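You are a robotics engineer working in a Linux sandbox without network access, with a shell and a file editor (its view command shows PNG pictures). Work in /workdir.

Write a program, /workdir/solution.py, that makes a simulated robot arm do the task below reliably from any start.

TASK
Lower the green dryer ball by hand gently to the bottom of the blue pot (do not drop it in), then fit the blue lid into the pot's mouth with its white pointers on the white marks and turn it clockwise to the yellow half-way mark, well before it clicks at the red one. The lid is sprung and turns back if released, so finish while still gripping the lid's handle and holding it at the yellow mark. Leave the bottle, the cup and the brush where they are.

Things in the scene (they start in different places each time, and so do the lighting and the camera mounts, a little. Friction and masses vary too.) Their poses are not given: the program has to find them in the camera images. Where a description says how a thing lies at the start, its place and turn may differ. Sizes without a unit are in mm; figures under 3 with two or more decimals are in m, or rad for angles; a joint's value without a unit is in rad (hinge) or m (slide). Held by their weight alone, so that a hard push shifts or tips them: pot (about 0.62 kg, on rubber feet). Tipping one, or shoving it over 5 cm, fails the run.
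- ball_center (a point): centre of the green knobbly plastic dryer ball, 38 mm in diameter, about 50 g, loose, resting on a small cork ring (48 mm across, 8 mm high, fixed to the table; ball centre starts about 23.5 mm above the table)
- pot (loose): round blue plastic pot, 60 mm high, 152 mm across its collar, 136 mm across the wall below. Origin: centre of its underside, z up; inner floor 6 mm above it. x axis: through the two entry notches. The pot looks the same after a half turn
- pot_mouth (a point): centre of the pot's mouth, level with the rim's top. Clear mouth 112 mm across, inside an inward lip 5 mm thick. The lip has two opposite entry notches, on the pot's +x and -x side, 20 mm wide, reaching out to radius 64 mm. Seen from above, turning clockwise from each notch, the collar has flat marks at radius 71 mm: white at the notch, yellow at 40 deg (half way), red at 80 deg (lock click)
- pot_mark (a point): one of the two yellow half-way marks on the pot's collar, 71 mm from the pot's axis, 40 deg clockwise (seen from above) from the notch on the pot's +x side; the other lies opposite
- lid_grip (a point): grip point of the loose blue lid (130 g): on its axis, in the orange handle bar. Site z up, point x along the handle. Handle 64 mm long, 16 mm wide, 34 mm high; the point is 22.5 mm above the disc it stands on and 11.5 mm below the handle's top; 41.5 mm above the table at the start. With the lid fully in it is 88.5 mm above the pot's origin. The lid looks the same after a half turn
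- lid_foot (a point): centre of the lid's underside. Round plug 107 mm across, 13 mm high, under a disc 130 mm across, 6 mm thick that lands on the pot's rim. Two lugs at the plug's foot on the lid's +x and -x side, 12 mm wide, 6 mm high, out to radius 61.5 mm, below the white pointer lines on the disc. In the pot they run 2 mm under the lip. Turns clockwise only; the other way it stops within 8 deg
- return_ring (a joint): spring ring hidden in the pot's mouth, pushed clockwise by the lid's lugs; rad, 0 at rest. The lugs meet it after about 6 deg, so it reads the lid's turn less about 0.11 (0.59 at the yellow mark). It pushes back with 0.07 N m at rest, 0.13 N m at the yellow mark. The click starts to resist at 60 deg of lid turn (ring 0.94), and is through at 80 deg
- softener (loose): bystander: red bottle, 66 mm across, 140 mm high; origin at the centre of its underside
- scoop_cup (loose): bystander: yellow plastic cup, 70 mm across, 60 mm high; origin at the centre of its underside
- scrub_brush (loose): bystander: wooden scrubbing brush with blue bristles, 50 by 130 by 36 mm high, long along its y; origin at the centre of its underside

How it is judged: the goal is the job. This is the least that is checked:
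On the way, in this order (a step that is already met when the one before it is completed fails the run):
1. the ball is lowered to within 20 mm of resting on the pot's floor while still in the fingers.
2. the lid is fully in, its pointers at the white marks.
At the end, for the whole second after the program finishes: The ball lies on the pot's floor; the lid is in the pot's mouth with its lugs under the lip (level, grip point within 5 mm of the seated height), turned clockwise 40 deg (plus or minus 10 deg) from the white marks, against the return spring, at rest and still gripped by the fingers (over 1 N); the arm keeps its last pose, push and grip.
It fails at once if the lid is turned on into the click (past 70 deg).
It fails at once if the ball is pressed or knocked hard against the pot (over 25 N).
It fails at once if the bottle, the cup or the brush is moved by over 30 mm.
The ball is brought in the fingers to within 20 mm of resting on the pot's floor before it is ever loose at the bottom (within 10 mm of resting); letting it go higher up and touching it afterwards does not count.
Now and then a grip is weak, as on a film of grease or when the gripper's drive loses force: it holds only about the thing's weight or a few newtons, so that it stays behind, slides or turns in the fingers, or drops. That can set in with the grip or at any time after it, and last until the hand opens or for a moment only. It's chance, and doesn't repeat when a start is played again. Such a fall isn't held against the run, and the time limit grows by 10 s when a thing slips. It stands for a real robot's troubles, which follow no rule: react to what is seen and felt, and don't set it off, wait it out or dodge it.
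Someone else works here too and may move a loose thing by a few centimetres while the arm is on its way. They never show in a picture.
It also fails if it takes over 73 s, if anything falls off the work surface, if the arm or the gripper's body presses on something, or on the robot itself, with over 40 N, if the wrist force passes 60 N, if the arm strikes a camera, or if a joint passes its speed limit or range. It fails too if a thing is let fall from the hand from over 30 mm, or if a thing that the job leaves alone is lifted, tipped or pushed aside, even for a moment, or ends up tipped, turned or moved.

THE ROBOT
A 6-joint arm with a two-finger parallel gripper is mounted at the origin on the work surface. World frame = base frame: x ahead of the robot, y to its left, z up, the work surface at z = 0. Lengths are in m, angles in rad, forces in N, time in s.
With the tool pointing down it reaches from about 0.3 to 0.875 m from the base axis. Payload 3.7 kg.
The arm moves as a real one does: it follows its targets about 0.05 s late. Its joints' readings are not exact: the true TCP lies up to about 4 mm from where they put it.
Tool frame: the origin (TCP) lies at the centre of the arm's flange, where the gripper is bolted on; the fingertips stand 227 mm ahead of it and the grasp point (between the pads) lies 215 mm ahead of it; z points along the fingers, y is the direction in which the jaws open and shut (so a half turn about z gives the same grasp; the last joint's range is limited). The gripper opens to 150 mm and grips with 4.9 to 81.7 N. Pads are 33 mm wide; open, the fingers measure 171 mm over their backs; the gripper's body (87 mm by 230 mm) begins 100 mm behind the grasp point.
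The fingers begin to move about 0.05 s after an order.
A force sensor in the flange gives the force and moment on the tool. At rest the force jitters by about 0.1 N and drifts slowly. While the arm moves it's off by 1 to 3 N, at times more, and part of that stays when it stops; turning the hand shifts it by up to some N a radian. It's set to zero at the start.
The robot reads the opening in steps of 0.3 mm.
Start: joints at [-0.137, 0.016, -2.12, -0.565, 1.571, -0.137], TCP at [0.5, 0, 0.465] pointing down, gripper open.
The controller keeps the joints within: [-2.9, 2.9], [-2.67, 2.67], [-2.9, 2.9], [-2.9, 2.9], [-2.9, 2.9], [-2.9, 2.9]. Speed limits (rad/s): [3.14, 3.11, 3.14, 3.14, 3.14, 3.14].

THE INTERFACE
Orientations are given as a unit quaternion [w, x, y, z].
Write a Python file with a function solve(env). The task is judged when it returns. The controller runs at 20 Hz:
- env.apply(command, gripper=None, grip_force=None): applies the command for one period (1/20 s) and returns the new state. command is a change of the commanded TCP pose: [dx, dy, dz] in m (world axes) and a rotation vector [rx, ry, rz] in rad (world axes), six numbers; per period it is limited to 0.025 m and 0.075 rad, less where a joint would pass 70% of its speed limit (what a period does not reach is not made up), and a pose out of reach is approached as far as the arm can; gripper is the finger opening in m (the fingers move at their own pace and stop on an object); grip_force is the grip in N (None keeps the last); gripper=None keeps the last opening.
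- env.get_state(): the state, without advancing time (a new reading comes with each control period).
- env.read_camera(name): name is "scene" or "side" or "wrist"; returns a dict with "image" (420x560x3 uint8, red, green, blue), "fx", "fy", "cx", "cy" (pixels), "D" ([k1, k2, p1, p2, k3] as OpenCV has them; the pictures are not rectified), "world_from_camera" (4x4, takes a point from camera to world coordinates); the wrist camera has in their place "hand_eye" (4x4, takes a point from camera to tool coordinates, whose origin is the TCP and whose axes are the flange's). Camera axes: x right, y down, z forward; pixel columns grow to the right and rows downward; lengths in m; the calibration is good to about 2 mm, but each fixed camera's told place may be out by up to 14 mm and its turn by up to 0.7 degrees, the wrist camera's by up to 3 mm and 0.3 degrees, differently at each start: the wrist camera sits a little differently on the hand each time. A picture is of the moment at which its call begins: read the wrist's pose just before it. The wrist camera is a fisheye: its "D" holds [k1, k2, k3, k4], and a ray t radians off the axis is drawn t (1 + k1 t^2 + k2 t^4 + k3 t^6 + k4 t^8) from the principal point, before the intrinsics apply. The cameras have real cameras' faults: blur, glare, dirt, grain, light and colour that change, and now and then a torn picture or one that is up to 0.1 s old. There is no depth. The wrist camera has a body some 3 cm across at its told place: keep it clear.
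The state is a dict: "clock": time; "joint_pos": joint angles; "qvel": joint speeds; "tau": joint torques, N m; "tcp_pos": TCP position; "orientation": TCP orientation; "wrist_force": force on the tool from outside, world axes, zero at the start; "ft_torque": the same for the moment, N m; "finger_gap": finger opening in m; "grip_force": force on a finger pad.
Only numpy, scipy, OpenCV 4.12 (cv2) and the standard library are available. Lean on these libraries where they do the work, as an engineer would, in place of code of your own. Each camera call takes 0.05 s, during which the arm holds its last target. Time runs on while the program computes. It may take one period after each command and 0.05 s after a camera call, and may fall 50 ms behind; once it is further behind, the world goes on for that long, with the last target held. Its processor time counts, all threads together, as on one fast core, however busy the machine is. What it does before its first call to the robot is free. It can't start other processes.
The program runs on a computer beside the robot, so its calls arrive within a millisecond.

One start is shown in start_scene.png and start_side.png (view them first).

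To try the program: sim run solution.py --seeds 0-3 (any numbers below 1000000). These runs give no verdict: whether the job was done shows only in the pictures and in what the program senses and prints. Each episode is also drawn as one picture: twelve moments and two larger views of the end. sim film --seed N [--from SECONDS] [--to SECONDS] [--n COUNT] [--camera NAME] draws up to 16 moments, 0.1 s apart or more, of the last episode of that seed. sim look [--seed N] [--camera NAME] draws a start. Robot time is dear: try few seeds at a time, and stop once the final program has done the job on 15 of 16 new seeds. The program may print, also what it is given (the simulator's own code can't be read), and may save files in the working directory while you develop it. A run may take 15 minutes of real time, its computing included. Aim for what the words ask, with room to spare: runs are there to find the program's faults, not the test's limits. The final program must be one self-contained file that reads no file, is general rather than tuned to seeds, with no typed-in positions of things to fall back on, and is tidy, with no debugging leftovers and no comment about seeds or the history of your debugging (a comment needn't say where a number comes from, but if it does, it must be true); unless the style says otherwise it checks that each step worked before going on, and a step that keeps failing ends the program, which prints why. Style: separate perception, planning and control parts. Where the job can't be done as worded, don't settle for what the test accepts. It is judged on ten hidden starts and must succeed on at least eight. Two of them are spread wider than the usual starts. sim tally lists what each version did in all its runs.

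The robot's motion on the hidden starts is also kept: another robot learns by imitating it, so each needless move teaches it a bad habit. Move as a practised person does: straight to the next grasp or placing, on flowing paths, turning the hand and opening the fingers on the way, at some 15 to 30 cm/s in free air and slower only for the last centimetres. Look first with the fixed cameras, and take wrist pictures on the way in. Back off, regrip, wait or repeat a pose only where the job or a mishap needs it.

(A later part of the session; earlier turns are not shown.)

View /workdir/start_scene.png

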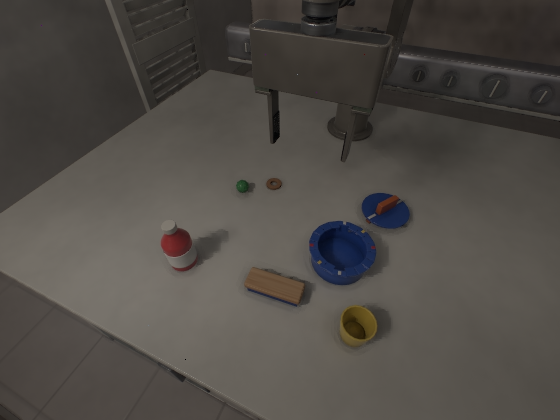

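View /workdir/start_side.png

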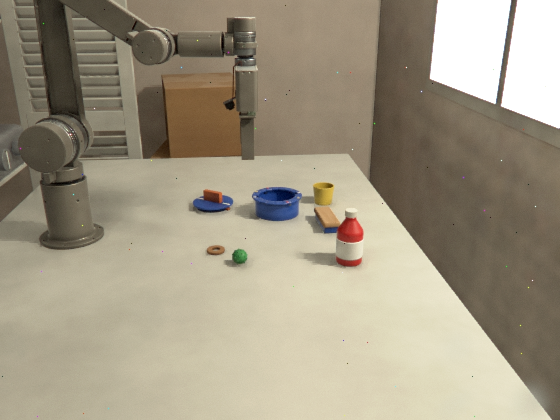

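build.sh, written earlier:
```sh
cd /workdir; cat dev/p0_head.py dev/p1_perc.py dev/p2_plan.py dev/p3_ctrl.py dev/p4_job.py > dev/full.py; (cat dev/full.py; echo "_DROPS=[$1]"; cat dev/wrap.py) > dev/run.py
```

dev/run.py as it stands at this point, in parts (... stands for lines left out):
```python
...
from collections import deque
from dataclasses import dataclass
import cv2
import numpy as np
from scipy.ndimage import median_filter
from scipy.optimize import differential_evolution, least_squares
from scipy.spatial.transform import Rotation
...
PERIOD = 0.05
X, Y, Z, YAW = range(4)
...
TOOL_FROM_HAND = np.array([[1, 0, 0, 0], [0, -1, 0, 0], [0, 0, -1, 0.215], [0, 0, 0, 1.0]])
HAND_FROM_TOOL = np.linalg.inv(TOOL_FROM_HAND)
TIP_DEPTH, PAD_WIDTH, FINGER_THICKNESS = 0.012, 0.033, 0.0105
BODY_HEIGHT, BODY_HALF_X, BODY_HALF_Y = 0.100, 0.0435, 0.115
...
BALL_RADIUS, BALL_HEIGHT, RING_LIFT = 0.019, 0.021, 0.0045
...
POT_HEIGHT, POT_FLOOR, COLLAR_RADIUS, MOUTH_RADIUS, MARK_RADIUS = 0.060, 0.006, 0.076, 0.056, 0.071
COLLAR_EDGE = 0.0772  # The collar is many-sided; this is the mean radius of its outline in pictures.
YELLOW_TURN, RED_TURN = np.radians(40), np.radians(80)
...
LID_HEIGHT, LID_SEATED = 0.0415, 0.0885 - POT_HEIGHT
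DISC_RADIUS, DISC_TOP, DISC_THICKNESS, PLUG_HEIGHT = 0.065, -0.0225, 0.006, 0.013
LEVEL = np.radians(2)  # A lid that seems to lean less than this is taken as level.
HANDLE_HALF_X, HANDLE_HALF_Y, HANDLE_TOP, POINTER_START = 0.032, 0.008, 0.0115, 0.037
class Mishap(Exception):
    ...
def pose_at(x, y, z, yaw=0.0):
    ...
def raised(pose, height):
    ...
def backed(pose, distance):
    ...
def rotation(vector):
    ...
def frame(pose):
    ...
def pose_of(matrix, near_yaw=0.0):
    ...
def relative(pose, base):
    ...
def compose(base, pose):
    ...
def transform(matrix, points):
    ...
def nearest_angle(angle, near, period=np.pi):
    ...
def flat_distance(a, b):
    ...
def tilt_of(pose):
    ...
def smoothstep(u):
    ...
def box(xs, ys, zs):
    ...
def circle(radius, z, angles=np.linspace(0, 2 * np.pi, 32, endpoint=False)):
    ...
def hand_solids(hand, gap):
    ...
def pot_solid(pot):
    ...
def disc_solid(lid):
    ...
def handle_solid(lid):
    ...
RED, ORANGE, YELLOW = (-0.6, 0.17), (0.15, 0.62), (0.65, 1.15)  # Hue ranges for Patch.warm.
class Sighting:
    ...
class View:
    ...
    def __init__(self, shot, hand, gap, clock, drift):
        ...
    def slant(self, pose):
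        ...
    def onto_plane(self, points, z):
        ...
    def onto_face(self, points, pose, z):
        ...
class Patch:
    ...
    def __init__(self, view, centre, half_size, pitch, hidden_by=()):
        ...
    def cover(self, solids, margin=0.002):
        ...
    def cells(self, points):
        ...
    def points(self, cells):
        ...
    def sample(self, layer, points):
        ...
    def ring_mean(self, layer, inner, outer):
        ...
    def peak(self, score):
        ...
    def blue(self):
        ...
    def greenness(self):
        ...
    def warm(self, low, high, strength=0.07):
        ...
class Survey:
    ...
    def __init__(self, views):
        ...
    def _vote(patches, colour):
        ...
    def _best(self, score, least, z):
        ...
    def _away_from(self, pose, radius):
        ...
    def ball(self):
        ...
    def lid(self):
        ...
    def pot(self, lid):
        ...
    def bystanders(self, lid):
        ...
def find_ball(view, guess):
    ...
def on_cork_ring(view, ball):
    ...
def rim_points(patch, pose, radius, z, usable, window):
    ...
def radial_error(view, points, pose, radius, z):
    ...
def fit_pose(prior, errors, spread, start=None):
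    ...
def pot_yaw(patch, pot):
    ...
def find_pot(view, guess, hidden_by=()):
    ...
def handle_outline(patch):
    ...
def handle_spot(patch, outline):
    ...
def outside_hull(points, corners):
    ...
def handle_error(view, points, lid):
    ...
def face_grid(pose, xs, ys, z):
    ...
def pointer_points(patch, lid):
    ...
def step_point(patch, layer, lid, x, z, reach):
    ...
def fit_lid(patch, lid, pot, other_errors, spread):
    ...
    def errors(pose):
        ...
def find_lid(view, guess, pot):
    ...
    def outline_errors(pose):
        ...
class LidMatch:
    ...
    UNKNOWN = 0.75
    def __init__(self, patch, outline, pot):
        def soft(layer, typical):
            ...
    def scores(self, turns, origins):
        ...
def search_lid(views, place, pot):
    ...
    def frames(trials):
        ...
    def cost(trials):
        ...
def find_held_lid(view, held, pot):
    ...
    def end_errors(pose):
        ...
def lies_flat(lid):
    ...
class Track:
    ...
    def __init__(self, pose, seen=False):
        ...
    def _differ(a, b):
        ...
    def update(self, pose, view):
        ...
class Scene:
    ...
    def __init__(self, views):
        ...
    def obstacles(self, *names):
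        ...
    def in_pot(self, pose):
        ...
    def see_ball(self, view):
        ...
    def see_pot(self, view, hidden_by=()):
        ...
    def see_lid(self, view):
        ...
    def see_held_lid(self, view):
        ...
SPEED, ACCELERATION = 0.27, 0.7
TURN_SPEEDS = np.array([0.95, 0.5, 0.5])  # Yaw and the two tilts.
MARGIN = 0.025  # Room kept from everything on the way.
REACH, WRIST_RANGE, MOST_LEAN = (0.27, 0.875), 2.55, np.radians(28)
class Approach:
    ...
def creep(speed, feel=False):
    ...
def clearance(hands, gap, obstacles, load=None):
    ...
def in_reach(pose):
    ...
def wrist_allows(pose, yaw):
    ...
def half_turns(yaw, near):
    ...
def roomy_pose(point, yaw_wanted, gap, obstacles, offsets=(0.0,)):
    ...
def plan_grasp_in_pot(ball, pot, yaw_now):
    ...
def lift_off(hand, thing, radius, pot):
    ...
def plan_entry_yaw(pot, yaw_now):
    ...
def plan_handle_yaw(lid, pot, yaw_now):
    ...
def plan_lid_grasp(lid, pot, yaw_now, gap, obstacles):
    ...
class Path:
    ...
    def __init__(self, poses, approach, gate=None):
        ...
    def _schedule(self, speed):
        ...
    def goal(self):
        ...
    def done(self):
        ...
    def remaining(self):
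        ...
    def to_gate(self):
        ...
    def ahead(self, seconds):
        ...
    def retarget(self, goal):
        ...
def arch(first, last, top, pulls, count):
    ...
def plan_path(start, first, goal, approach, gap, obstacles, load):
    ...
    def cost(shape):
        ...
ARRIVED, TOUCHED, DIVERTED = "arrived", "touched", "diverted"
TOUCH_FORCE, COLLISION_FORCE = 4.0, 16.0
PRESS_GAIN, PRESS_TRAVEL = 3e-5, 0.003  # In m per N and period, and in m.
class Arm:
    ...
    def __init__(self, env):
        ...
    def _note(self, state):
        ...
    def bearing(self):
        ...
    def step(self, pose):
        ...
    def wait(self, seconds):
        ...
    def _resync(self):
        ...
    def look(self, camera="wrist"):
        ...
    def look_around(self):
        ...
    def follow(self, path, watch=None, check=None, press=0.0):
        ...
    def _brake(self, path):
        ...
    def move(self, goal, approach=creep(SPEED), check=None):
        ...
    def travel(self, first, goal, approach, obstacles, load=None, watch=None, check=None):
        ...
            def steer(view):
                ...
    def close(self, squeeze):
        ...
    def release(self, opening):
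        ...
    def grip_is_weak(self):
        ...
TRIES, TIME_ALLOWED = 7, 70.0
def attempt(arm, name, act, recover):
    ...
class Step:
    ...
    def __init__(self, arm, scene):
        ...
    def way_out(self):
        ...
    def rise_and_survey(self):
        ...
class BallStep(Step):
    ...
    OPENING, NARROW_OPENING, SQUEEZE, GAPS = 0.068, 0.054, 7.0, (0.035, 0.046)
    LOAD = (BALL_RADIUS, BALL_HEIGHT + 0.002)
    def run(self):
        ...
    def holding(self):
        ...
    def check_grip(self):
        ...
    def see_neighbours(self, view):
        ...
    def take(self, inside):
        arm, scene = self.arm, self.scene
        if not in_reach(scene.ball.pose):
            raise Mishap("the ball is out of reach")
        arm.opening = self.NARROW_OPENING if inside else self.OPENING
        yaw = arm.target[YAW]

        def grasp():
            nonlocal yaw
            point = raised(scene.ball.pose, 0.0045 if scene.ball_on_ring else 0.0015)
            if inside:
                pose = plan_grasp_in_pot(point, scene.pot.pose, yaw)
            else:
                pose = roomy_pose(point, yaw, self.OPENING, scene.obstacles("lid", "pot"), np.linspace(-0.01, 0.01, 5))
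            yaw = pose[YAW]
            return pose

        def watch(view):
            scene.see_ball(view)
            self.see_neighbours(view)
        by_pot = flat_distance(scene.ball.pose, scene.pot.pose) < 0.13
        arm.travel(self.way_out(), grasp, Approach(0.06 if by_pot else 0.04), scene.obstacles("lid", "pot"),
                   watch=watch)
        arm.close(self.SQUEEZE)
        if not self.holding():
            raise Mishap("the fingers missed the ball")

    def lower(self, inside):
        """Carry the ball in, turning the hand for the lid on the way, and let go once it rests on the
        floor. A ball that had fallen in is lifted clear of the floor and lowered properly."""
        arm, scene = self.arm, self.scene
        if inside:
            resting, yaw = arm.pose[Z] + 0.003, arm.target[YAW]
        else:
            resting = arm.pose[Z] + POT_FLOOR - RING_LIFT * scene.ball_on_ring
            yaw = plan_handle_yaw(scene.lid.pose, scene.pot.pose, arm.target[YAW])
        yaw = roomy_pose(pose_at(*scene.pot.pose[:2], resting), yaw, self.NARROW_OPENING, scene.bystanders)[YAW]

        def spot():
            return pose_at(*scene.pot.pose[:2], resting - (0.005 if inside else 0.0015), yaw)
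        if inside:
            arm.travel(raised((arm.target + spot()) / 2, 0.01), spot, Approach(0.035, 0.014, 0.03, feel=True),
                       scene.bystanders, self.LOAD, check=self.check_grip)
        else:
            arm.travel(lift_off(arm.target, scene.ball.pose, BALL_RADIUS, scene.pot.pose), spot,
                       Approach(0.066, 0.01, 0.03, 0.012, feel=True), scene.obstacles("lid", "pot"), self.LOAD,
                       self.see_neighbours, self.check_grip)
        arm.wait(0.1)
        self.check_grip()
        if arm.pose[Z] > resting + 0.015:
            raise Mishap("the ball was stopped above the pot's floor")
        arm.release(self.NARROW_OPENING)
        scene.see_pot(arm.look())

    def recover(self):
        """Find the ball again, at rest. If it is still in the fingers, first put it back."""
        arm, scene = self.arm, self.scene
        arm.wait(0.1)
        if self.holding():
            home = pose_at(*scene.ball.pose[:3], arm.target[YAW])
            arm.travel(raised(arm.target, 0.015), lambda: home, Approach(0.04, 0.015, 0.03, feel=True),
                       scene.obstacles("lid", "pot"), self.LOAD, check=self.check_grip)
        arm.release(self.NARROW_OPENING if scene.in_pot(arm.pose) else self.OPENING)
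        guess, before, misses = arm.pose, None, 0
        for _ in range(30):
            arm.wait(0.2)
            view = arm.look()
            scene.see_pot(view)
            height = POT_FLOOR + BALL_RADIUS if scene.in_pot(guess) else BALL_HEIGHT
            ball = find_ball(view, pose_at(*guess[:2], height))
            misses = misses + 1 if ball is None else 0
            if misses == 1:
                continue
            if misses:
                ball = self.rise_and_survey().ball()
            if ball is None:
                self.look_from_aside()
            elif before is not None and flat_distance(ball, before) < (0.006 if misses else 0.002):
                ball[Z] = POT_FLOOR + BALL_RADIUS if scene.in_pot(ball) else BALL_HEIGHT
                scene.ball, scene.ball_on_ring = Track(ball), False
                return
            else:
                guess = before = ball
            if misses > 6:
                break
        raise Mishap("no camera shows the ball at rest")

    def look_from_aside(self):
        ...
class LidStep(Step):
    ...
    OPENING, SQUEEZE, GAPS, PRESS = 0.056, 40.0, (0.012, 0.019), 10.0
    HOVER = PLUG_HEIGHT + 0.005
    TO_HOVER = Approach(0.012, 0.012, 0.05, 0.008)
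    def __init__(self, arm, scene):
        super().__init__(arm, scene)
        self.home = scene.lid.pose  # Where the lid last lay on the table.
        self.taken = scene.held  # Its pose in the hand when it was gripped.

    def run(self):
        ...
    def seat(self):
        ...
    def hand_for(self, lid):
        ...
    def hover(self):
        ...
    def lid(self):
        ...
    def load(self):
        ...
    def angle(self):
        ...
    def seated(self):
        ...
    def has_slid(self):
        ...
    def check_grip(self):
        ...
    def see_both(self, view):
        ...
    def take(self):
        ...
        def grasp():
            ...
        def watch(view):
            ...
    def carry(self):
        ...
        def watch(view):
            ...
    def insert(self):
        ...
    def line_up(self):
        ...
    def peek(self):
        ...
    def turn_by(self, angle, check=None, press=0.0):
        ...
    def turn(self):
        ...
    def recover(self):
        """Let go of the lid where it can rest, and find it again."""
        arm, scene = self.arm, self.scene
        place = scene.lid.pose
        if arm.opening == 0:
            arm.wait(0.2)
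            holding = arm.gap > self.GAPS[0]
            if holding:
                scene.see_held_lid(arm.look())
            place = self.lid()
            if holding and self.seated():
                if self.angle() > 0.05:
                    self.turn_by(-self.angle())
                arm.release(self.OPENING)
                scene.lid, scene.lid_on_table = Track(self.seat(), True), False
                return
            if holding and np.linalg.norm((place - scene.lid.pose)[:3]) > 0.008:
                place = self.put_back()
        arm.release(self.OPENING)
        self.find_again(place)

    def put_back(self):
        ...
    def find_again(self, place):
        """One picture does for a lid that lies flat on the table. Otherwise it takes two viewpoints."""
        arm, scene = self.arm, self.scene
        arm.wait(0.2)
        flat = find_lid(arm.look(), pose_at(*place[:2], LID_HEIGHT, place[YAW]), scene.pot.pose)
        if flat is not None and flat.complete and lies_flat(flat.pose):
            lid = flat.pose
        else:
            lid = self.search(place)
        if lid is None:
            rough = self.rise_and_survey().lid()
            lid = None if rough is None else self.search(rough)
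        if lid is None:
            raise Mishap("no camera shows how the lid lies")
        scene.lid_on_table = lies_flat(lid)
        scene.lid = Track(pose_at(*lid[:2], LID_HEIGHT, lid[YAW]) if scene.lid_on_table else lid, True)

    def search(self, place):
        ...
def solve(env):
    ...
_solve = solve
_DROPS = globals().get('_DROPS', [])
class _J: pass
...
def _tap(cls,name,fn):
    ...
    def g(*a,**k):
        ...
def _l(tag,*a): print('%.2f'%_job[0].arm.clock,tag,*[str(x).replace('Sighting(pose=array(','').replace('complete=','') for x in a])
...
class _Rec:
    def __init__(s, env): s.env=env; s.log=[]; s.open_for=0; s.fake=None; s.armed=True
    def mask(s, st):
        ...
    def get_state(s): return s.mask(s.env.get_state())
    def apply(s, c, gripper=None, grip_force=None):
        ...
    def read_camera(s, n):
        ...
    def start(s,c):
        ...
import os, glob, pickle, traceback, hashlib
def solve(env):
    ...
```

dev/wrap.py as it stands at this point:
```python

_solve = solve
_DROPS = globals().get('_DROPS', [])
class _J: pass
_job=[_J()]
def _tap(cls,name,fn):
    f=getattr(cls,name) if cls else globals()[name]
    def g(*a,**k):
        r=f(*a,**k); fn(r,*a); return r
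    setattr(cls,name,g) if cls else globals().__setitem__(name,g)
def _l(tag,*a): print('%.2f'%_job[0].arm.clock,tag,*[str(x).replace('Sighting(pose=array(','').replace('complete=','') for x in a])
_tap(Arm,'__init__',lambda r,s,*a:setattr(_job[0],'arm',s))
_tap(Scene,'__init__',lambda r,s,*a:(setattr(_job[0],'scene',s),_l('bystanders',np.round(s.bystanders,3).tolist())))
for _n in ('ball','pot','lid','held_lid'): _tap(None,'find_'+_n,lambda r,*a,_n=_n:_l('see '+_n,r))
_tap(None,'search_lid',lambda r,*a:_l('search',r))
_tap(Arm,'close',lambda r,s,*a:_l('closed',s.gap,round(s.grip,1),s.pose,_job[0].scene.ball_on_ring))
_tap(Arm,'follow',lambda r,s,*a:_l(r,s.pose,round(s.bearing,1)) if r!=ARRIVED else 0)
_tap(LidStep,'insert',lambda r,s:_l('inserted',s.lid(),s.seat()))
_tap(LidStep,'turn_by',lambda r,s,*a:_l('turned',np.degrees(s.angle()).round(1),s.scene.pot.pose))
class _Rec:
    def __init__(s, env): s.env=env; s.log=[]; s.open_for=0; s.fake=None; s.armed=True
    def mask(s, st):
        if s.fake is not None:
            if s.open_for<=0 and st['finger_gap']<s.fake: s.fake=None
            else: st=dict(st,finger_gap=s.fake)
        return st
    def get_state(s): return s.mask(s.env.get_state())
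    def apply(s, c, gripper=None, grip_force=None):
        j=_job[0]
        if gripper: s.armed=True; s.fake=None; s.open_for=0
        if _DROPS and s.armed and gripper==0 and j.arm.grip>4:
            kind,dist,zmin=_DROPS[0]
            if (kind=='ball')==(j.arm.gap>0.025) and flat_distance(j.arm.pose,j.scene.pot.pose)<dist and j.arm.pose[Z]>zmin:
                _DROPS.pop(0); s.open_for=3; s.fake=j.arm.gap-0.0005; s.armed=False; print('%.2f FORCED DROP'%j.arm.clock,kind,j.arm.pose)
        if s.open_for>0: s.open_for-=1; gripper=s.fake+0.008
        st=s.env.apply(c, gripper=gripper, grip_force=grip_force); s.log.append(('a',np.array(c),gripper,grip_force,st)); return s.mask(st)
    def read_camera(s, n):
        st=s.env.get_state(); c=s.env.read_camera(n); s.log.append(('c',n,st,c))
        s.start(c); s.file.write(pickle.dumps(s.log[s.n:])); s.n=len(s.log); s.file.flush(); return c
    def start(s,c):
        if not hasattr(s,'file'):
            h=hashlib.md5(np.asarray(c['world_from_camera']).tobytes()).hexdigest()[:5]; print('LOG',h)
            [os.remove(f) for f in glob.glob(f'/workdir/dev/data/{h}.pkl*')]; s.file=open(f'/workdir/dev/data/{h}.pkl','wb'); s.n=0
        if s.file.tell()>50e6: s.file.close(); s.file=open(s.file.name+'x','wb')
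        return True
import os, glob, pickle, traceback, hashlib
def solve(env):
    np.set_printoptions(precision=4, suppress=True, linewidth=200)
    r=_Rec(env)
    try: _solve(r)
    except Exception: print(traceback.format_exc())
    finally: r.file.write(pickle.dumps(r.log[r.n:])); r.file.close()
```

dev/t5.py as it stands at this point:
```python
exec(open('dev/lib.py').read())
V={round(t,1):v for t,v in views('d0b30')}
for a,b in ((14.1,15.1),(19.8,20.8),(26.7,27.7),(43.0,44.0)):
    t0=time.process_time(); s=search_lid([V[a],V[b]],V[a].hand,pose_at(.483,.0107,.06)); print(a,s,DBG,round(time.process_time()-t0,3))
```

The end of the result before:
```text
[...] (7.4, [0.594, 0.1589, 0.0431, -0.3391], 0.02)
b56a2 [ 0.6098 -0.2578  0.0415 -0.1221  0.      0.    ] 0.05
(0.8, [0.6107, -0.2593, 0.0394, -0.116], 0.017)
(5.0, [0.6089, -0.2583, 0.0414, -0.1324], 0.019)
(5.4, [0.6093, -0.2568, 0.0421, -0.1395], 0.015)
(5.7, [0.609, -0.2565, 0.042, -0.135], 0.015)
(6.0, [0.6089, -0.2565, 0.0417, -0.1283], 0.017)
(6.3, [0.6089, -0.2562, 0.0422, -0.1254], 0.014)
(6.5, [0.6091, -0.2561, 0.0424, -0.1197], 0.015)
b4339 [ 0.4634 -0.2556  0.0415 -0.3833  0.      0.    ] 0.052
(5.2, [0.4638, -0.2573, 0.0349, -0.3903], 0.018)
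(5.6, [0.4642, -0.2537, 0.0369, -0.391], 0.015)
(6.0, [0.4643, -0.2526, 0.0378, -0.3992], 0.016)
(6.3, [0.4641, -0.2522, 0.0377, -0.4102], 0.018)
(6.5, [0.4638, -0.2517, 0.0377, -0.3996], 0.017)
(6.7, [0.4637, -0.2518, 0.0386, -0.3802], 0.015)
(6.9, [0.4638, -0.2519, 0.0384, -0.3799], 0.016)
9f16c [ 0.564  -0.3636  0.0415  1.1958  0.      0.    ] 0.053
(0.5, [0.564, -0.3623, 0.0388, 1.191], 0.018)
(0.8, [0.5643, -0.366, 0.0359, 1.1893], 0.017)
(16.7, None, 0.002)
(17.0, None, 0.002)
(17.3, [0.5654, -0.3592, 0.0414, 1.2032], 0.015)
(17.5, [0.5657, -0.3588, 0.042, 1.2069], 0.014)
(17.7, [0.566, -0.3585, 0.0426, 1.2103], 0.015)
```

```bash
cd /workdir; python3 - <<'E'
exec(open('dev/ed.py').read())
sub(J,[("scene.ball, scene.ball_on_ring = Track(ball), False","scene.ball, scene.ball_on_ring = Track(ball), on_cork_ring(view, ball)"),
("        self.taken = scene.held  # Its pose in the hand when it was gripped.\n","        self.taken = scene.held  # Its pose in the hand when it was gripped.\n        self.hooked = False  # Whether its lugs may be under the lip, so that it must not be lifted.\n"),
("        arm, scene = self.arm, self.scene\n        for _ in range(3):\n            self.turn_by(","        arm, scene = self.arm, self.scene\n        self.hooked = True\n        for _ in range(3):\n            self.turn_by("),
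('''            if holding:
                scene.see_held_lid(arm.look())
            place = self.lid()
            if holding and self.seated():
                if self.angle() > 0.05:
                    self.turn_by(-self.angle())
                arm.release(self.OPENING)
                scene.lid, scene.lid_on_table = Track(self.seat(), True), False
                return
''','''            if self.hooked:
                scene.held = self.taken
                self.turn_by(-self.angle())
            elif holding:
                scene.see_held_lid(arm.look())
            place = self.lid()
            if self.hooked or (holding and self.seated()):
                arm.release(self.OPENING)
                scene.lid, scene.lid_on_table, self.hooked = Track(self.seat(), True), False, False
                return
''')])
W='/workdir/dev/wrap.py'
sub(W,[("            if (kind=='ball')==","""            if kind=='weak':
                if getattr(j,'lid',None) and j.lid.hooked and j.lid.angle()>dist: _DROPS.pop(0); s.weak=True; s.armed=False; print('FORCED WEAK')
            elif (kind=='ball')=="""),("        if s.open_for>0:","        if gripper: s.weak=False\n        if getattr(s,'weak',0): grip_force=4.9\n        if s.open_for>0:"),
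("_tap(None,'search_lid'","_tap(LidStep,'__init__',lambda r,s,*a:setattr(_job[0],'lid',s))\n_tap(None,'search_lid'")])
E
sh dev/build.sh "('ball',1,0.03),('lid',0.165,0),('lid',0.012,0),('weak',0.3,0)";  sim run dev/run.py --seeds 11 > dev/out.txt; grep -vE " see " dev/out.txt
```

```text
seed 11: ran (30.79 s, 0.84 s of it while the program computed)
  peaks (forces smoothed over 0.04 s; joint_speed as a share of its limit): {'wrist_N': 23.57, 'joint_speed': 0.58}
  printed:
    LOG 209f7
    0.15 bystanders [[0.72, 0.215, 0.033, 0.12], [0.72, 0.215, 0.02, 0.14], [0.71, -0.205, 0.035, 0.06], [0.73, -0.062, 0.033, 0.036], [0.72, -0.019, 0.033, 0.036], [0.71, 0.024, 0.033, 0.036]]
    2.28 closed 0.037515 7.0 [ 0.5335 -0.2468  0.0265 -0.0001 -0.0002 -0.0023] True
    2.48 FORCED DROP ball [ 0.5322 -0.2461  0.033  -0.      0.0018  0.0014]
    3.0 s: the ball slipped out of the fingers
    4.88 closed 0.037515 7.0 [ 0.5328 -0.2461  0.0265 -0.2111 -0.0004 -0.0025] True
    9.88 closed 0.01586 40.0 [ 0.4359  0.2956  0.0425 -0.8897 -0.0014 -0.0014] True
    10.93 FORCED DROP lid [ 0.4696  0.1467  0.1519 -0.7558 -0.0018 -0.0053]
    11.4 s: the lid slipped out of the fingers
    14.03 search [ 0.4737  0.15    0.0393  2.9365  0.0169 -0.0051]
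    15.98 closed 0.01586 40.0 [ 0.4753  0.1516  0.0425 -0.2098 -0.0006 -0.0021] True
    17.28 FORCED DROP lid [ 0.5017  0.0019  0.1293 -0.6694 -0.0016 -0.0044]
    17.63 diverted [ 0.5016  0.0019  0.112  -0.6664 -0.0012 -0.0027] 17.2
    17.8 s: the hand ran into something
    20.48 search [ 0.4963 -0.0036  0.0851  2.4721 -0.0183 -0.0523]
    22.99 closed 0.01586 39.9 [ 0.4988 -0.0008  0.0855 -0.669  -0.0197 -0.0529] True
    23.24 touched [ 0.5    -0.0009  0.0852 -0.669  -0.0201 -0.0578] 22.1
    23.29 inserted [ 0.4971 -0.0038  0.0859 -0.6689 -0.0198 -0.0557] [ 0.4985  0.0002  0.087  -0.6607  0.      0.    ]
    FORCED WEAK
    24.3 s: the lid turned in the fingers
    25.59 turned 0.0 [ 0.4985  0.0002  0.0585 -0.6607  0.      0.    ]
    27.19 closed 0.01586 39.9 [ 0.5015  0.0025  0.0882 -0.6613 -0.0028 -0.0019] True
    27.39 touched [ 0.5027  0.0026  0.0881 -0.6613 -0.0024 -0.0061] 12.6
    27.44 inserted [ 0.4993 -0.0002  0.0882 -0.6612 -0.0017 -0.0024] [ 0.4985  0.0002  0.087  -0.6607  0.      0.    ]
    28.74 turned 39.7 [ 0.4985  0.0002  0.0585 -0.6607  0.      0.    ]
    29.29 turned 39.9 [ 0.4996  0.0027  0.0585 -0.7289  0.      0.    ]
    Done at 29.5 s: the ball is in the pot; the lid is held 40.0 degrees from the white marks, gripped with 40 N and pressed down with 9 N.
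seed 11 drawn, picture: /workdir/pics/film_13_11.png
1 run
```

```bash
cd /workdir; python3 - <<'E'
exec(open('dev/ed.py').read())
sub(J,[('''        scene.lid_on_table = lies_flat(lid)
        scene.lid = Track(pose_at(*lid[:2], LID_HEIGHT, lid[YAW]) if scene.lid_on_table else lid, True)
''','''        scene.lid_on_table, seat = lies_flat(lid), self.seat()
        if scene.lid_on_table:
            lid = pose_at(*lid[:2], LID_HEIGHT, lid[YAW])
        elif flat_distance(lid, seat) < 0.008 and lid[Z] < seat[Z] + 0.002 and tilt_of(lid) < 0.11:
            lid = pose_at(*seat[:3], lid[YAW])
        scene.lid = Track(lid, True)
''')])
E
sh dev/build.sh; for s in 9-10 12-13; do sim run dev/run.py --seeds $s; done > dev/out.txt; grep -vE " see [a-z_]* \[|bystanders" dev/out.txt
```

```text
seed 9: ran (13.93 s, 0.08 s of it while the program computed)
  peaks (forces smoothed over 0.04 s; joint_speed as a share of its limit): {'wrist_N': 16.05, 'joint_speed': 0.44}; upsets: ['pot was moved 22 mm at 3.1 s']
  printed:
    LOG b3897
    1.18 see pot None
    2.33 closed 0.037515 7.0 [ 0.6014 -0.1698  0.024  -0.0001 -0.001  -0.0037] False
    2.98 see pot None
    6.03 see pot None
    6.38 see pot None
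    7.78 closed 0.01586 40.0 [ 0.566   0.3764  0.0419  1.0649  0.001  -0.0006] False
    11.08 touched [ 0.4552  0.0241  0.0886  0.3774 -0.0001 -0.0053] 17.6
    11.13 inserted [ 0.4559  0.0212  0.0889  0.3905  0.0001 -0.0031] [0.4549 0.0211 0.089  0.3912 0.     0.    ]
    12.43 turned 39.8 [0.4549 0.0211 0.0605 0.3912 0.     0.    ]
    Done at 12.6 s: the ball is in the pot; the lid is held 39.6 degrees from the white marks, gripped with 40 N and pressed down with 11 N.
seed 10: ran (14.97 s, 0.07 s of it while the program computed)
  peaks (forces smoothed over 0.04 s; joint_speed as a share of its limit): {'wrist_N': 8.1, 'joint_speed': 0.65}
  printed:
    LOG 0ca64
    1.52 see ball None
    1.77 see ball None
    2.73 closed 0.037515 7.0 [ 0.3683  0.3352  0.0235  0.0004  0.     -0.0022] False
    5.83 touched [ 0.6355 -0.0688  0.0302  1.2598  0.0011 -0.0035] 7.0
    6.78 see lid None
    7.08 see lid None
    7.33 see lid None
    8.38 closed 0.01586 40.0 [ 0.4633 -0.2309  0.0426  1.256   0.0013 -0.0014] False
    12.12 touched [ 0.6339 -0.0663  0.0901 -0.5004 -0.0014 -0.0023] 4.1
    12.18 inserted [ 0.6334 -0.0655  0.0867 -0.4916 -0.0013 -0.0014] [ 0.6329 -0.0652  0.0877 -0.4914  0.      0.    ]
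    13.47 turned 39.7 [ 0.6329 -0.0652  0.0592 -0.4914  0.      0.    ]
    Done at 13.7 s: the ball is in the pot; the lid is held 39.4 degrees from the white marks, gripped with 40 N and pressed down with 5 N.
seed 9 drawn, picture: /workdir/pics/film_15_9.png
seed 10 drawn, picture: /workdir/pics/film_15_10.png
2 run
seed 12: ran (13.37 s, 0.07 s of it while the program computed)
  peaks (forces smoothed over 0.04 s; joint_speed as a share of its limit): {'wrist_N': 17.84, 'joint_speed': 0.41}
  printed:
    LOG b6e55
    0.88 see pot None
    1.18 see pot None
    1.43 see pot None
    2.42 closed 0.037515 7.0 [ 0.6352  0.2231  0.023   0.0001 -0.0004 -0.0015] False
    3.08 see pot None
    6.47 see pot None
    6.67 see pot None
    6.88 see pot None
    7.53 closed 0.01586 40.0 [ 0.442  -0.2     0.0425 -1.4593 -0.0019 -0.0005] False
    10.53 touched [ 0.4724 -0.0348  0.0901 -0.4428 -0.0019 -0.0056] 18.9
    10.57 inserted [ 0.4711 -0.0355  0.0901 -0.4469 -0.0013 -0.0031] [ 0.4701 -0.0352  0.0899 -0.4458  0.      0.    ]
    11.88 turned 39.7 [ 0.4701 -0.0352  0.0614 -0.4458  0.      0.    ]
    Done at 12.1 s: the ball is in the pot; the lid is held 39.8 degrees from the white marks, gripped with 40 N and pressed down with 11 N.
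seed 13: ran (12.63 s, 0.08 s of it while the program computed)
  peaks (forces smoothed over 0.04 s; joint_speed as a share of its limit): {'wrist_N': 13.9, 'joint_speed': 0.56}; upsets: ['pot was moved 32 mm at 0.6 s']
  printed:
    LOG 65058
    0.53 see ball None
    0.88 see ball None
    2.08 closed 0.037515 7.0 [ 0.4131  0.1393  0.0235  0.0002 -0.0002 -0.0019] False
    4.93 see lid None
    5.83 see pot None
    6.03 see pot None
    6.88 closed 0.01586 40.0 [ 0.4307 -0.214   0.0425 -1.0179 -0.0016 -0.0012] False
    9.78 touched [ 0.5188  0.0073  0.0903 -0.3412 -0.0014 -0.005 ] 14.1
    9.83 inserted [ 0.5167  0.0045  0.0897 -0.3365 -0.0012 -0.003 ] [ 0.5158  0.0049  0.0898 -0.336   0.      0.    ]
    11.13 turned 39.7 [ 0.5158  0.0049  0.0613 -0.336   0.      0.    ]
    Done at 11.3 s: the ball is in the pot; the lid is held 40.0 degrees from the white marks, gripped with 40 N and pressed down with 10 N.
seed 12 drawn, picture: /workdir/pics/film_17_12.png
seed 13 drawn, picture: /workdir/pics/film_17_13.png
2 run
```

```bash
cd /workdir; grep -A110 "^seed 10: ran" dev/out.txt | grep -E "see (ball|held|lid)|closed" | head -40; python3 -c "
exec(open('dev/lib.py').read())
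dump('0ca64',11.1,14);sheet('0ca64',0,2.6)" | sed 's/M \[[^]]*\] //'
```

View /workdir/dev/a.png

```text
    0.15 see lid [ 0.4614, -0.2295,  0.0377,  1.2599,  0.    ,  0.    ]), True)
    0.53 see ball [0.3688 0.333  0.021  0.     0.     0.    ]
    0.88 see ball [0.3687 0.3337 0.021  0.     0.     0.    ]
    1.23 see ball [0.3686 0.334  0.021  0.     0.     0.    ]
    1.52 see ball None
    1.77 see ball None
    1.98 see ball [0.3681 0.3349 0.021  0.     0.     0.    ]
    2.17 see ball [0.3677 0.3351 0.021  0.     0.     0.    ]
    2.73 closed 0.037515 7.0 [ 0.3683  0.3352  0.0235  0.0004  0.     -0.0022] False
    6.78 see lid None
    7.08 see lid None
    7.33 see lid None
    7.53 see lid [ 0.4626, -0.2315,  0.0376,  1.2605,  0.    ,  0.    ]), True)
    7.72 see lid [ 0.4628, -0.2314,  0.0393,  1.2563,  0.    ,  0.    ]), True)
    7.92 see lid [ 0.4627, -0.2312,  0.0394,  1.256 ,  0.    ,  0.    ]), True)
    8.38 closed 0.01586 40.0 [ 0.4633 -0.2309  0.0426  1.256   0.0013 -0.0014] False
    8.43 see held_lid [-0.0004,  0.0001, -0.0033,  0.0098,  0.0009,  0.0017]), True)
    8.72 see held_lid [-0.0003,  0.0006, -0.0035,  0.0075, -0.0074,  0.0041]), True)
    9.07 see held_lid [-0.0006,  0.0002, -0.0038,  0.0093,  0.0063,  0.002 ]), True)
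    9.43 see held_lid [-0.0006,  0.0004, -0.0037,  0.0091,  0.0013,  0.0025]), True)
    9.78 see held_lid [-0.0007,  0.0005, -0.0038,  0.0073,  0.0022,  0.0044]), True)
    10.07 see held_lid [-0.0006,  0.0005, -0.0037,  0.0059,  0.0012,  0.0048]), True)
    10.32 see held_lid [-0.0006,  0.0006, -0.0036,  0.0102,  0.0005,  0.005 ]), True)
    10.53 see held_lid [-0.0004,  0.0006, -0.0032,  0.0089, -0.0001,  0.0057]), True)
    10.72 see held_lid [-0.0004,  0.0006, -0.0034,  0.0028, -0.0012,  0.0061]), False)
    10.93 see held_lid [-0.0005, -0.    , -0.0035,  0.014 , -0.0005,  0.0027]), False)
    11.12 see held_lid [-0.0005,  0.    , -0.0035,  0.013 , -0.0001,  0.0027]), False)
    12.18 see held_lid [-0.0006,  0.    , -0.0026,  0.0132,  0.0002,  0.0027]), False)
    13.68 see held_lid [-0.0004, -0.001 , -0.0019,  0.0219, -0.0028,  0.003 ]), False)
    0.15 see lid [ 0.4417, -0.2021,  0.0386, -1.4681,  0.    ,  0.    ]), True)
    0.53 see ball [0.6369 0.2237 0.021  0.     0.     0.    ]
    0.88 see ball [0.6368 0.2237 0.021  0.     0.     0.    ]
    1.18 see ball [0.6359 0.2239 0.021  0.     0.     0.    ]
    1.43 see ball [0.6352 0.2239 0.021  0.     0.     0.    ]
    1.62 see ball [0.6348 0.2228 0.021  0.     0.     0.    ]
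    1.82 see ball [0.6347 0.2231 0.021  0.     0.     0.    ]
    2.02 see ball [0.6348 0.2232 0.021  0.     0.     0.    ]
    2.42 closed 0.037515 7.0 [ 0.6352  0.2231  0.023   0.0001 -0.0004 -0.0015] False
    5.88 see lid [ 0.4413, -0.2   ,  0.0437, -1.4623,  0.    ,  0.    ]), True)
    6.22 see lid [ 0.4416, -0.2002,  0.044 , -1.4634,  0.    ,  0.    ]), True)
11.18 d [-0.  -0.  -0.5] err [-0.1 -0.   1. ] z 109.6 yaw -28.7 F [ 0.3  1.3 -1.1] 15.9 40.0
11.22 d [-0. -0. -1.] err [ 0.  -0.1  2.2] z 109.7 yaw -28.7 F [-0.   1.2 -1.3] 15.9 40.0
11.28 d [-0.  -0.  -1.1] err [ 0.2 -0.1  2.9] z 109.3 yaw -28.7 F [-0.2  1.  -0.4] 15.9 40.0
11.32 d [-0.  -0.  -1.1] err [ 0.3 -0.1  2.8] z 108.2 yaw -28.7 F [ 0.1  0.9 -1. ] 15.9 40.0
11.38 d [-0.  -0.  -1.1] err [ 0.2 -0.1  2.4] z 106.7 yaw -28.7 F [-0.1  1.2 -1.5] 15.9 40.0
11.43 d [-0.  -0.  -1.1] err [ 0.2 -0.   2. ] z 105.2 yaw -28.7 F [ 0.2  0.8 -1. ] 15.9 40.0
11.47 d [-0.  -0.  -1.1] err [ 0.1 -0.   1.8] z 103.8 yaw -28.7 F [ 0.3  0.9 -0.8] 15.9 40.0
11.53 d [-0.  -0.  -1.1] err [ 0.1 -0.   1.6] z 102.6 yaw -28.7 F [ 0.3  0.5 -0.8] 15.9 40.0
11.57 d [-0.  -0.  -1.1] err [ 0.1 -0.   1.6] z 101.5 yaw -28.7 F [ 0.7  1.  -1. ] 15.9 40.0
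11.62 d [-0.  -0.  -1.1] err [0.2 0.  1.6] z 100.4 yaw -28.7 F [ 0.4  0.7 -0.4] 15.9 40.0
11.68 d [-0.  -0.  -1.1] err [0.2 0.  1.6] z 99.3 yaw -28.7 F [-0.   1.1 -0.8] 15.9 40.0
11.72 d [-0.  -0.  -1.1] err [0.2 0.  1.7] z 98.2 yaw -28.7 F [ 0.2  0.7 -1. ] 15.9 40.0
11.78 d [-0.  -0.  -1.1] err [0.2 0.  1.6] z 97.1 yaw -28.7 F [ 0.4  1.4 -1. ] 15.9 40.0
11.82 d [-0.  -0.  -1.1] err [0.2 0.1 1.7] z 96.0 yaw -28.7 F [-0.   1.2 -1.3] 15.9 40.0
11.88 d [-0.  -0.  -1.1] err [0.2 0.1 1.7] z 94.9 yaw -28.7 F [-0.1  0.8 -0.4] 15.9 40.0
11.93 d [-0.  -0.  -1.1] err [0.2 0.1 1.6] z 93.8 yaw -28.7 F [-0.2  1.3 -1.4] 15.9 40.0
11.97 d [-0.  -0.  -1.1] err [0.2 0.  1.6] z 92.7 yaw -28.7 F [ 0.1  0.9 -1.4] 15.9 40.0
12.03 d [-0.  -0.  -1.1] err [ 0.2 -0.   1.7] z 91.6 yaw -28.7 F [ 0.5  0.9 -0.9] 15.9 40.0
12.07 d [-0.  -0.  -1.1] err [ 0.2 -0.   1.7] z 90.5 yaw -28.7 F [-0.5  1.8  2.8] 15.9 40.0
12.12 d [0.  0.  1.7] err [ 0.2 -0.1 -0.4] z 90.1 yaw -28.7 F [0.8 1.1 2.5] 15.9 40.0
12.12 wrist
12.22 d [-0.  -0.  -0.3] err [ 0.1 -0.1 -0. ] z 90.2 yaw -28.7 F [ 0.6  0.4 -0.7] 15.9 40.0
12.28 d [-0.  -0.  -0.3] err [ 0.1 -0.1  0.2] z 90.2 yaw -29.1 F [ 0.6  0.2 -1.4] 15.9 40.0
12.32 d [-0.  -0.  -0.3] err [ 0.1 -0.1  0.5] z 90.2 yaw -29.6 F [ 0.4  0.5 -1.2] 15.9 40.0
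12.38 d [-0.  -0.  -0.3] err [ 0.1 -0.1  0.8] z 90.2 yaw -30.5 F [ 0.4  0.8 -0.2] 15.9 40.0
12.43 d [-0.  -0.  -0.3] err [ 0.1 -0.   1.1] z 90.2 yaw -31.8 F [ 0.4  0.4 -0.2] 15.9 40.0
12.47 d [-0.  -0.  -0.3] err [ 0.1 -0.   1.4] z 90.3 yaw -33.4 F [ 0.4  3.  -1.2] 15.9 40.0
12.53 d [-0.  -0.  -0.3] err [0.2 0.  1.6] z 90.2 yaw -35.3 F [ 0.3  3.  -1.2] 15.9 40.0
12.57 d [-0.  -0.  -0.3] err [0.3 0.  1.8] z 90.1 yaw -37.3 F [0.6 2.9 0.2] 15.9 40.0
12.62 d [-0.  -0.  -0.2] err [0.4 0.  2. ] z 90.1 yaw -39.3 F [1.3 2.7 1.6] 15.9 40.0
12.68 d [-0.  -0.  -0.2] err [0.4 0.  2.3] z 90.1 yaw -41.3 F [2.  3.  1.9] 15.9 40.0
12.72 d [-0.  -0.  -0.2] err [0.5 0.  2.4] z 90.1 yaw -43.3 F [1.4 3.1 2.6] 15.9 40.0
12.78 d [-0.  -0.  -0.1] err [0.5 0.1 2.6] z 90.1 yaw -45.3 F [2.1 3.3 2.9] 15.9 40.0
12.82 d [-0. -0.  0.] err [0.6 0.  2.5] z 90.1 yaw -47.3 F [1.9 3.6 3.6] 15.9 40.0
12.88 d [-0. -0.  0.] err [0.6 0.1 2.5] z 90.1 yaw -49.3 F [1.8 2.7 2.9] 15.9 40.0
12.93 d [-0. -0.  0.] err [0.6 0.1 2.5] z 90.1 yaw -51.3 F [3.  3.4 3.5] 15.9 40.0
12.97 d [-0. -0.  0.] err [0.6 0.1 2.5] z 90.1 yaw -53.4 F [2.3 3.4 3.4] 15.9 40.0
13.03 d [-0. -0.  0.] err [0.6 0.1 2.5] z 90.1 yaw -55.4 F [2.7 3.6 2.6] 15.9 40.0
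13.07 d [-0. -0.  0.] err [0.6 0.1 2.5] z 90.1 yaw -57.4 F [3.2 4.7 2.3] 15.9 40.0
13.12 d [-0. -0.  0.] err [0.7 0.1 2.6] z 90.1 yaw -59.4 F [2.5 3.2 3. ] 15.9 40.0
13.18 d [-0. -0.  0.] err [0.7 0.1 2.5] z 90.1 yaw -61.4 F [1.9 3.3 3.1] 15.9 40.0
13.22 d [-0. -0.  0.] err [0.7 0.1 2.5] z 90.1 yaw -63.4 F [2.3 2.9 3.4] 15.9 40.0
13.28 d [-0. -0.  0.] err [0.7 0.1 2.5] z 90.1 yaw -65.1 F [2.6 2.4 2.3] 15.9 40.0
13.32 d [-0. -0.  0.] err [0.7 0.1 2.5] z 90.1 yaw -66.5 F [2.7 2.7 1.8] 15.9 40.0
13.38 d [-0. -0.  0.] err [0.7 0.1 2.5] z 90.1 yaw -67.4 F [3.  3.1 2.2] 15.9 40.0
13.43 d [-0. -0.  0.] err [0.7 0.1 2.5] z 90.1 yaw -68.0 F [3.3 3.  3. ] 15.9 40.0
13.47 d [-0. -0.  0.] err [0.7 0.1 2.5] z 90.0 yaw -68.4 F [4.4 3.  3.6] 15.9 40.0
13.53 d [0. 0. 0.] err [0.6 0.1 2.5] z 90.0 yaw -68.6 F [4.6 3.6 3.9] 15.9 40.0
13.57 d [0. 0. 0.] err [0.6 0.1 2.4] z 89.9 yaw -68.6 F [5.1 3.5 4.1] 15.9 40.0
13.62 d [0. 0. 0.] err [0.6 0.1 2.2] z 89.7 yaw -68.6 F [4.9 3.3 4.2] 15.9 40.0
13.62 wrist
```

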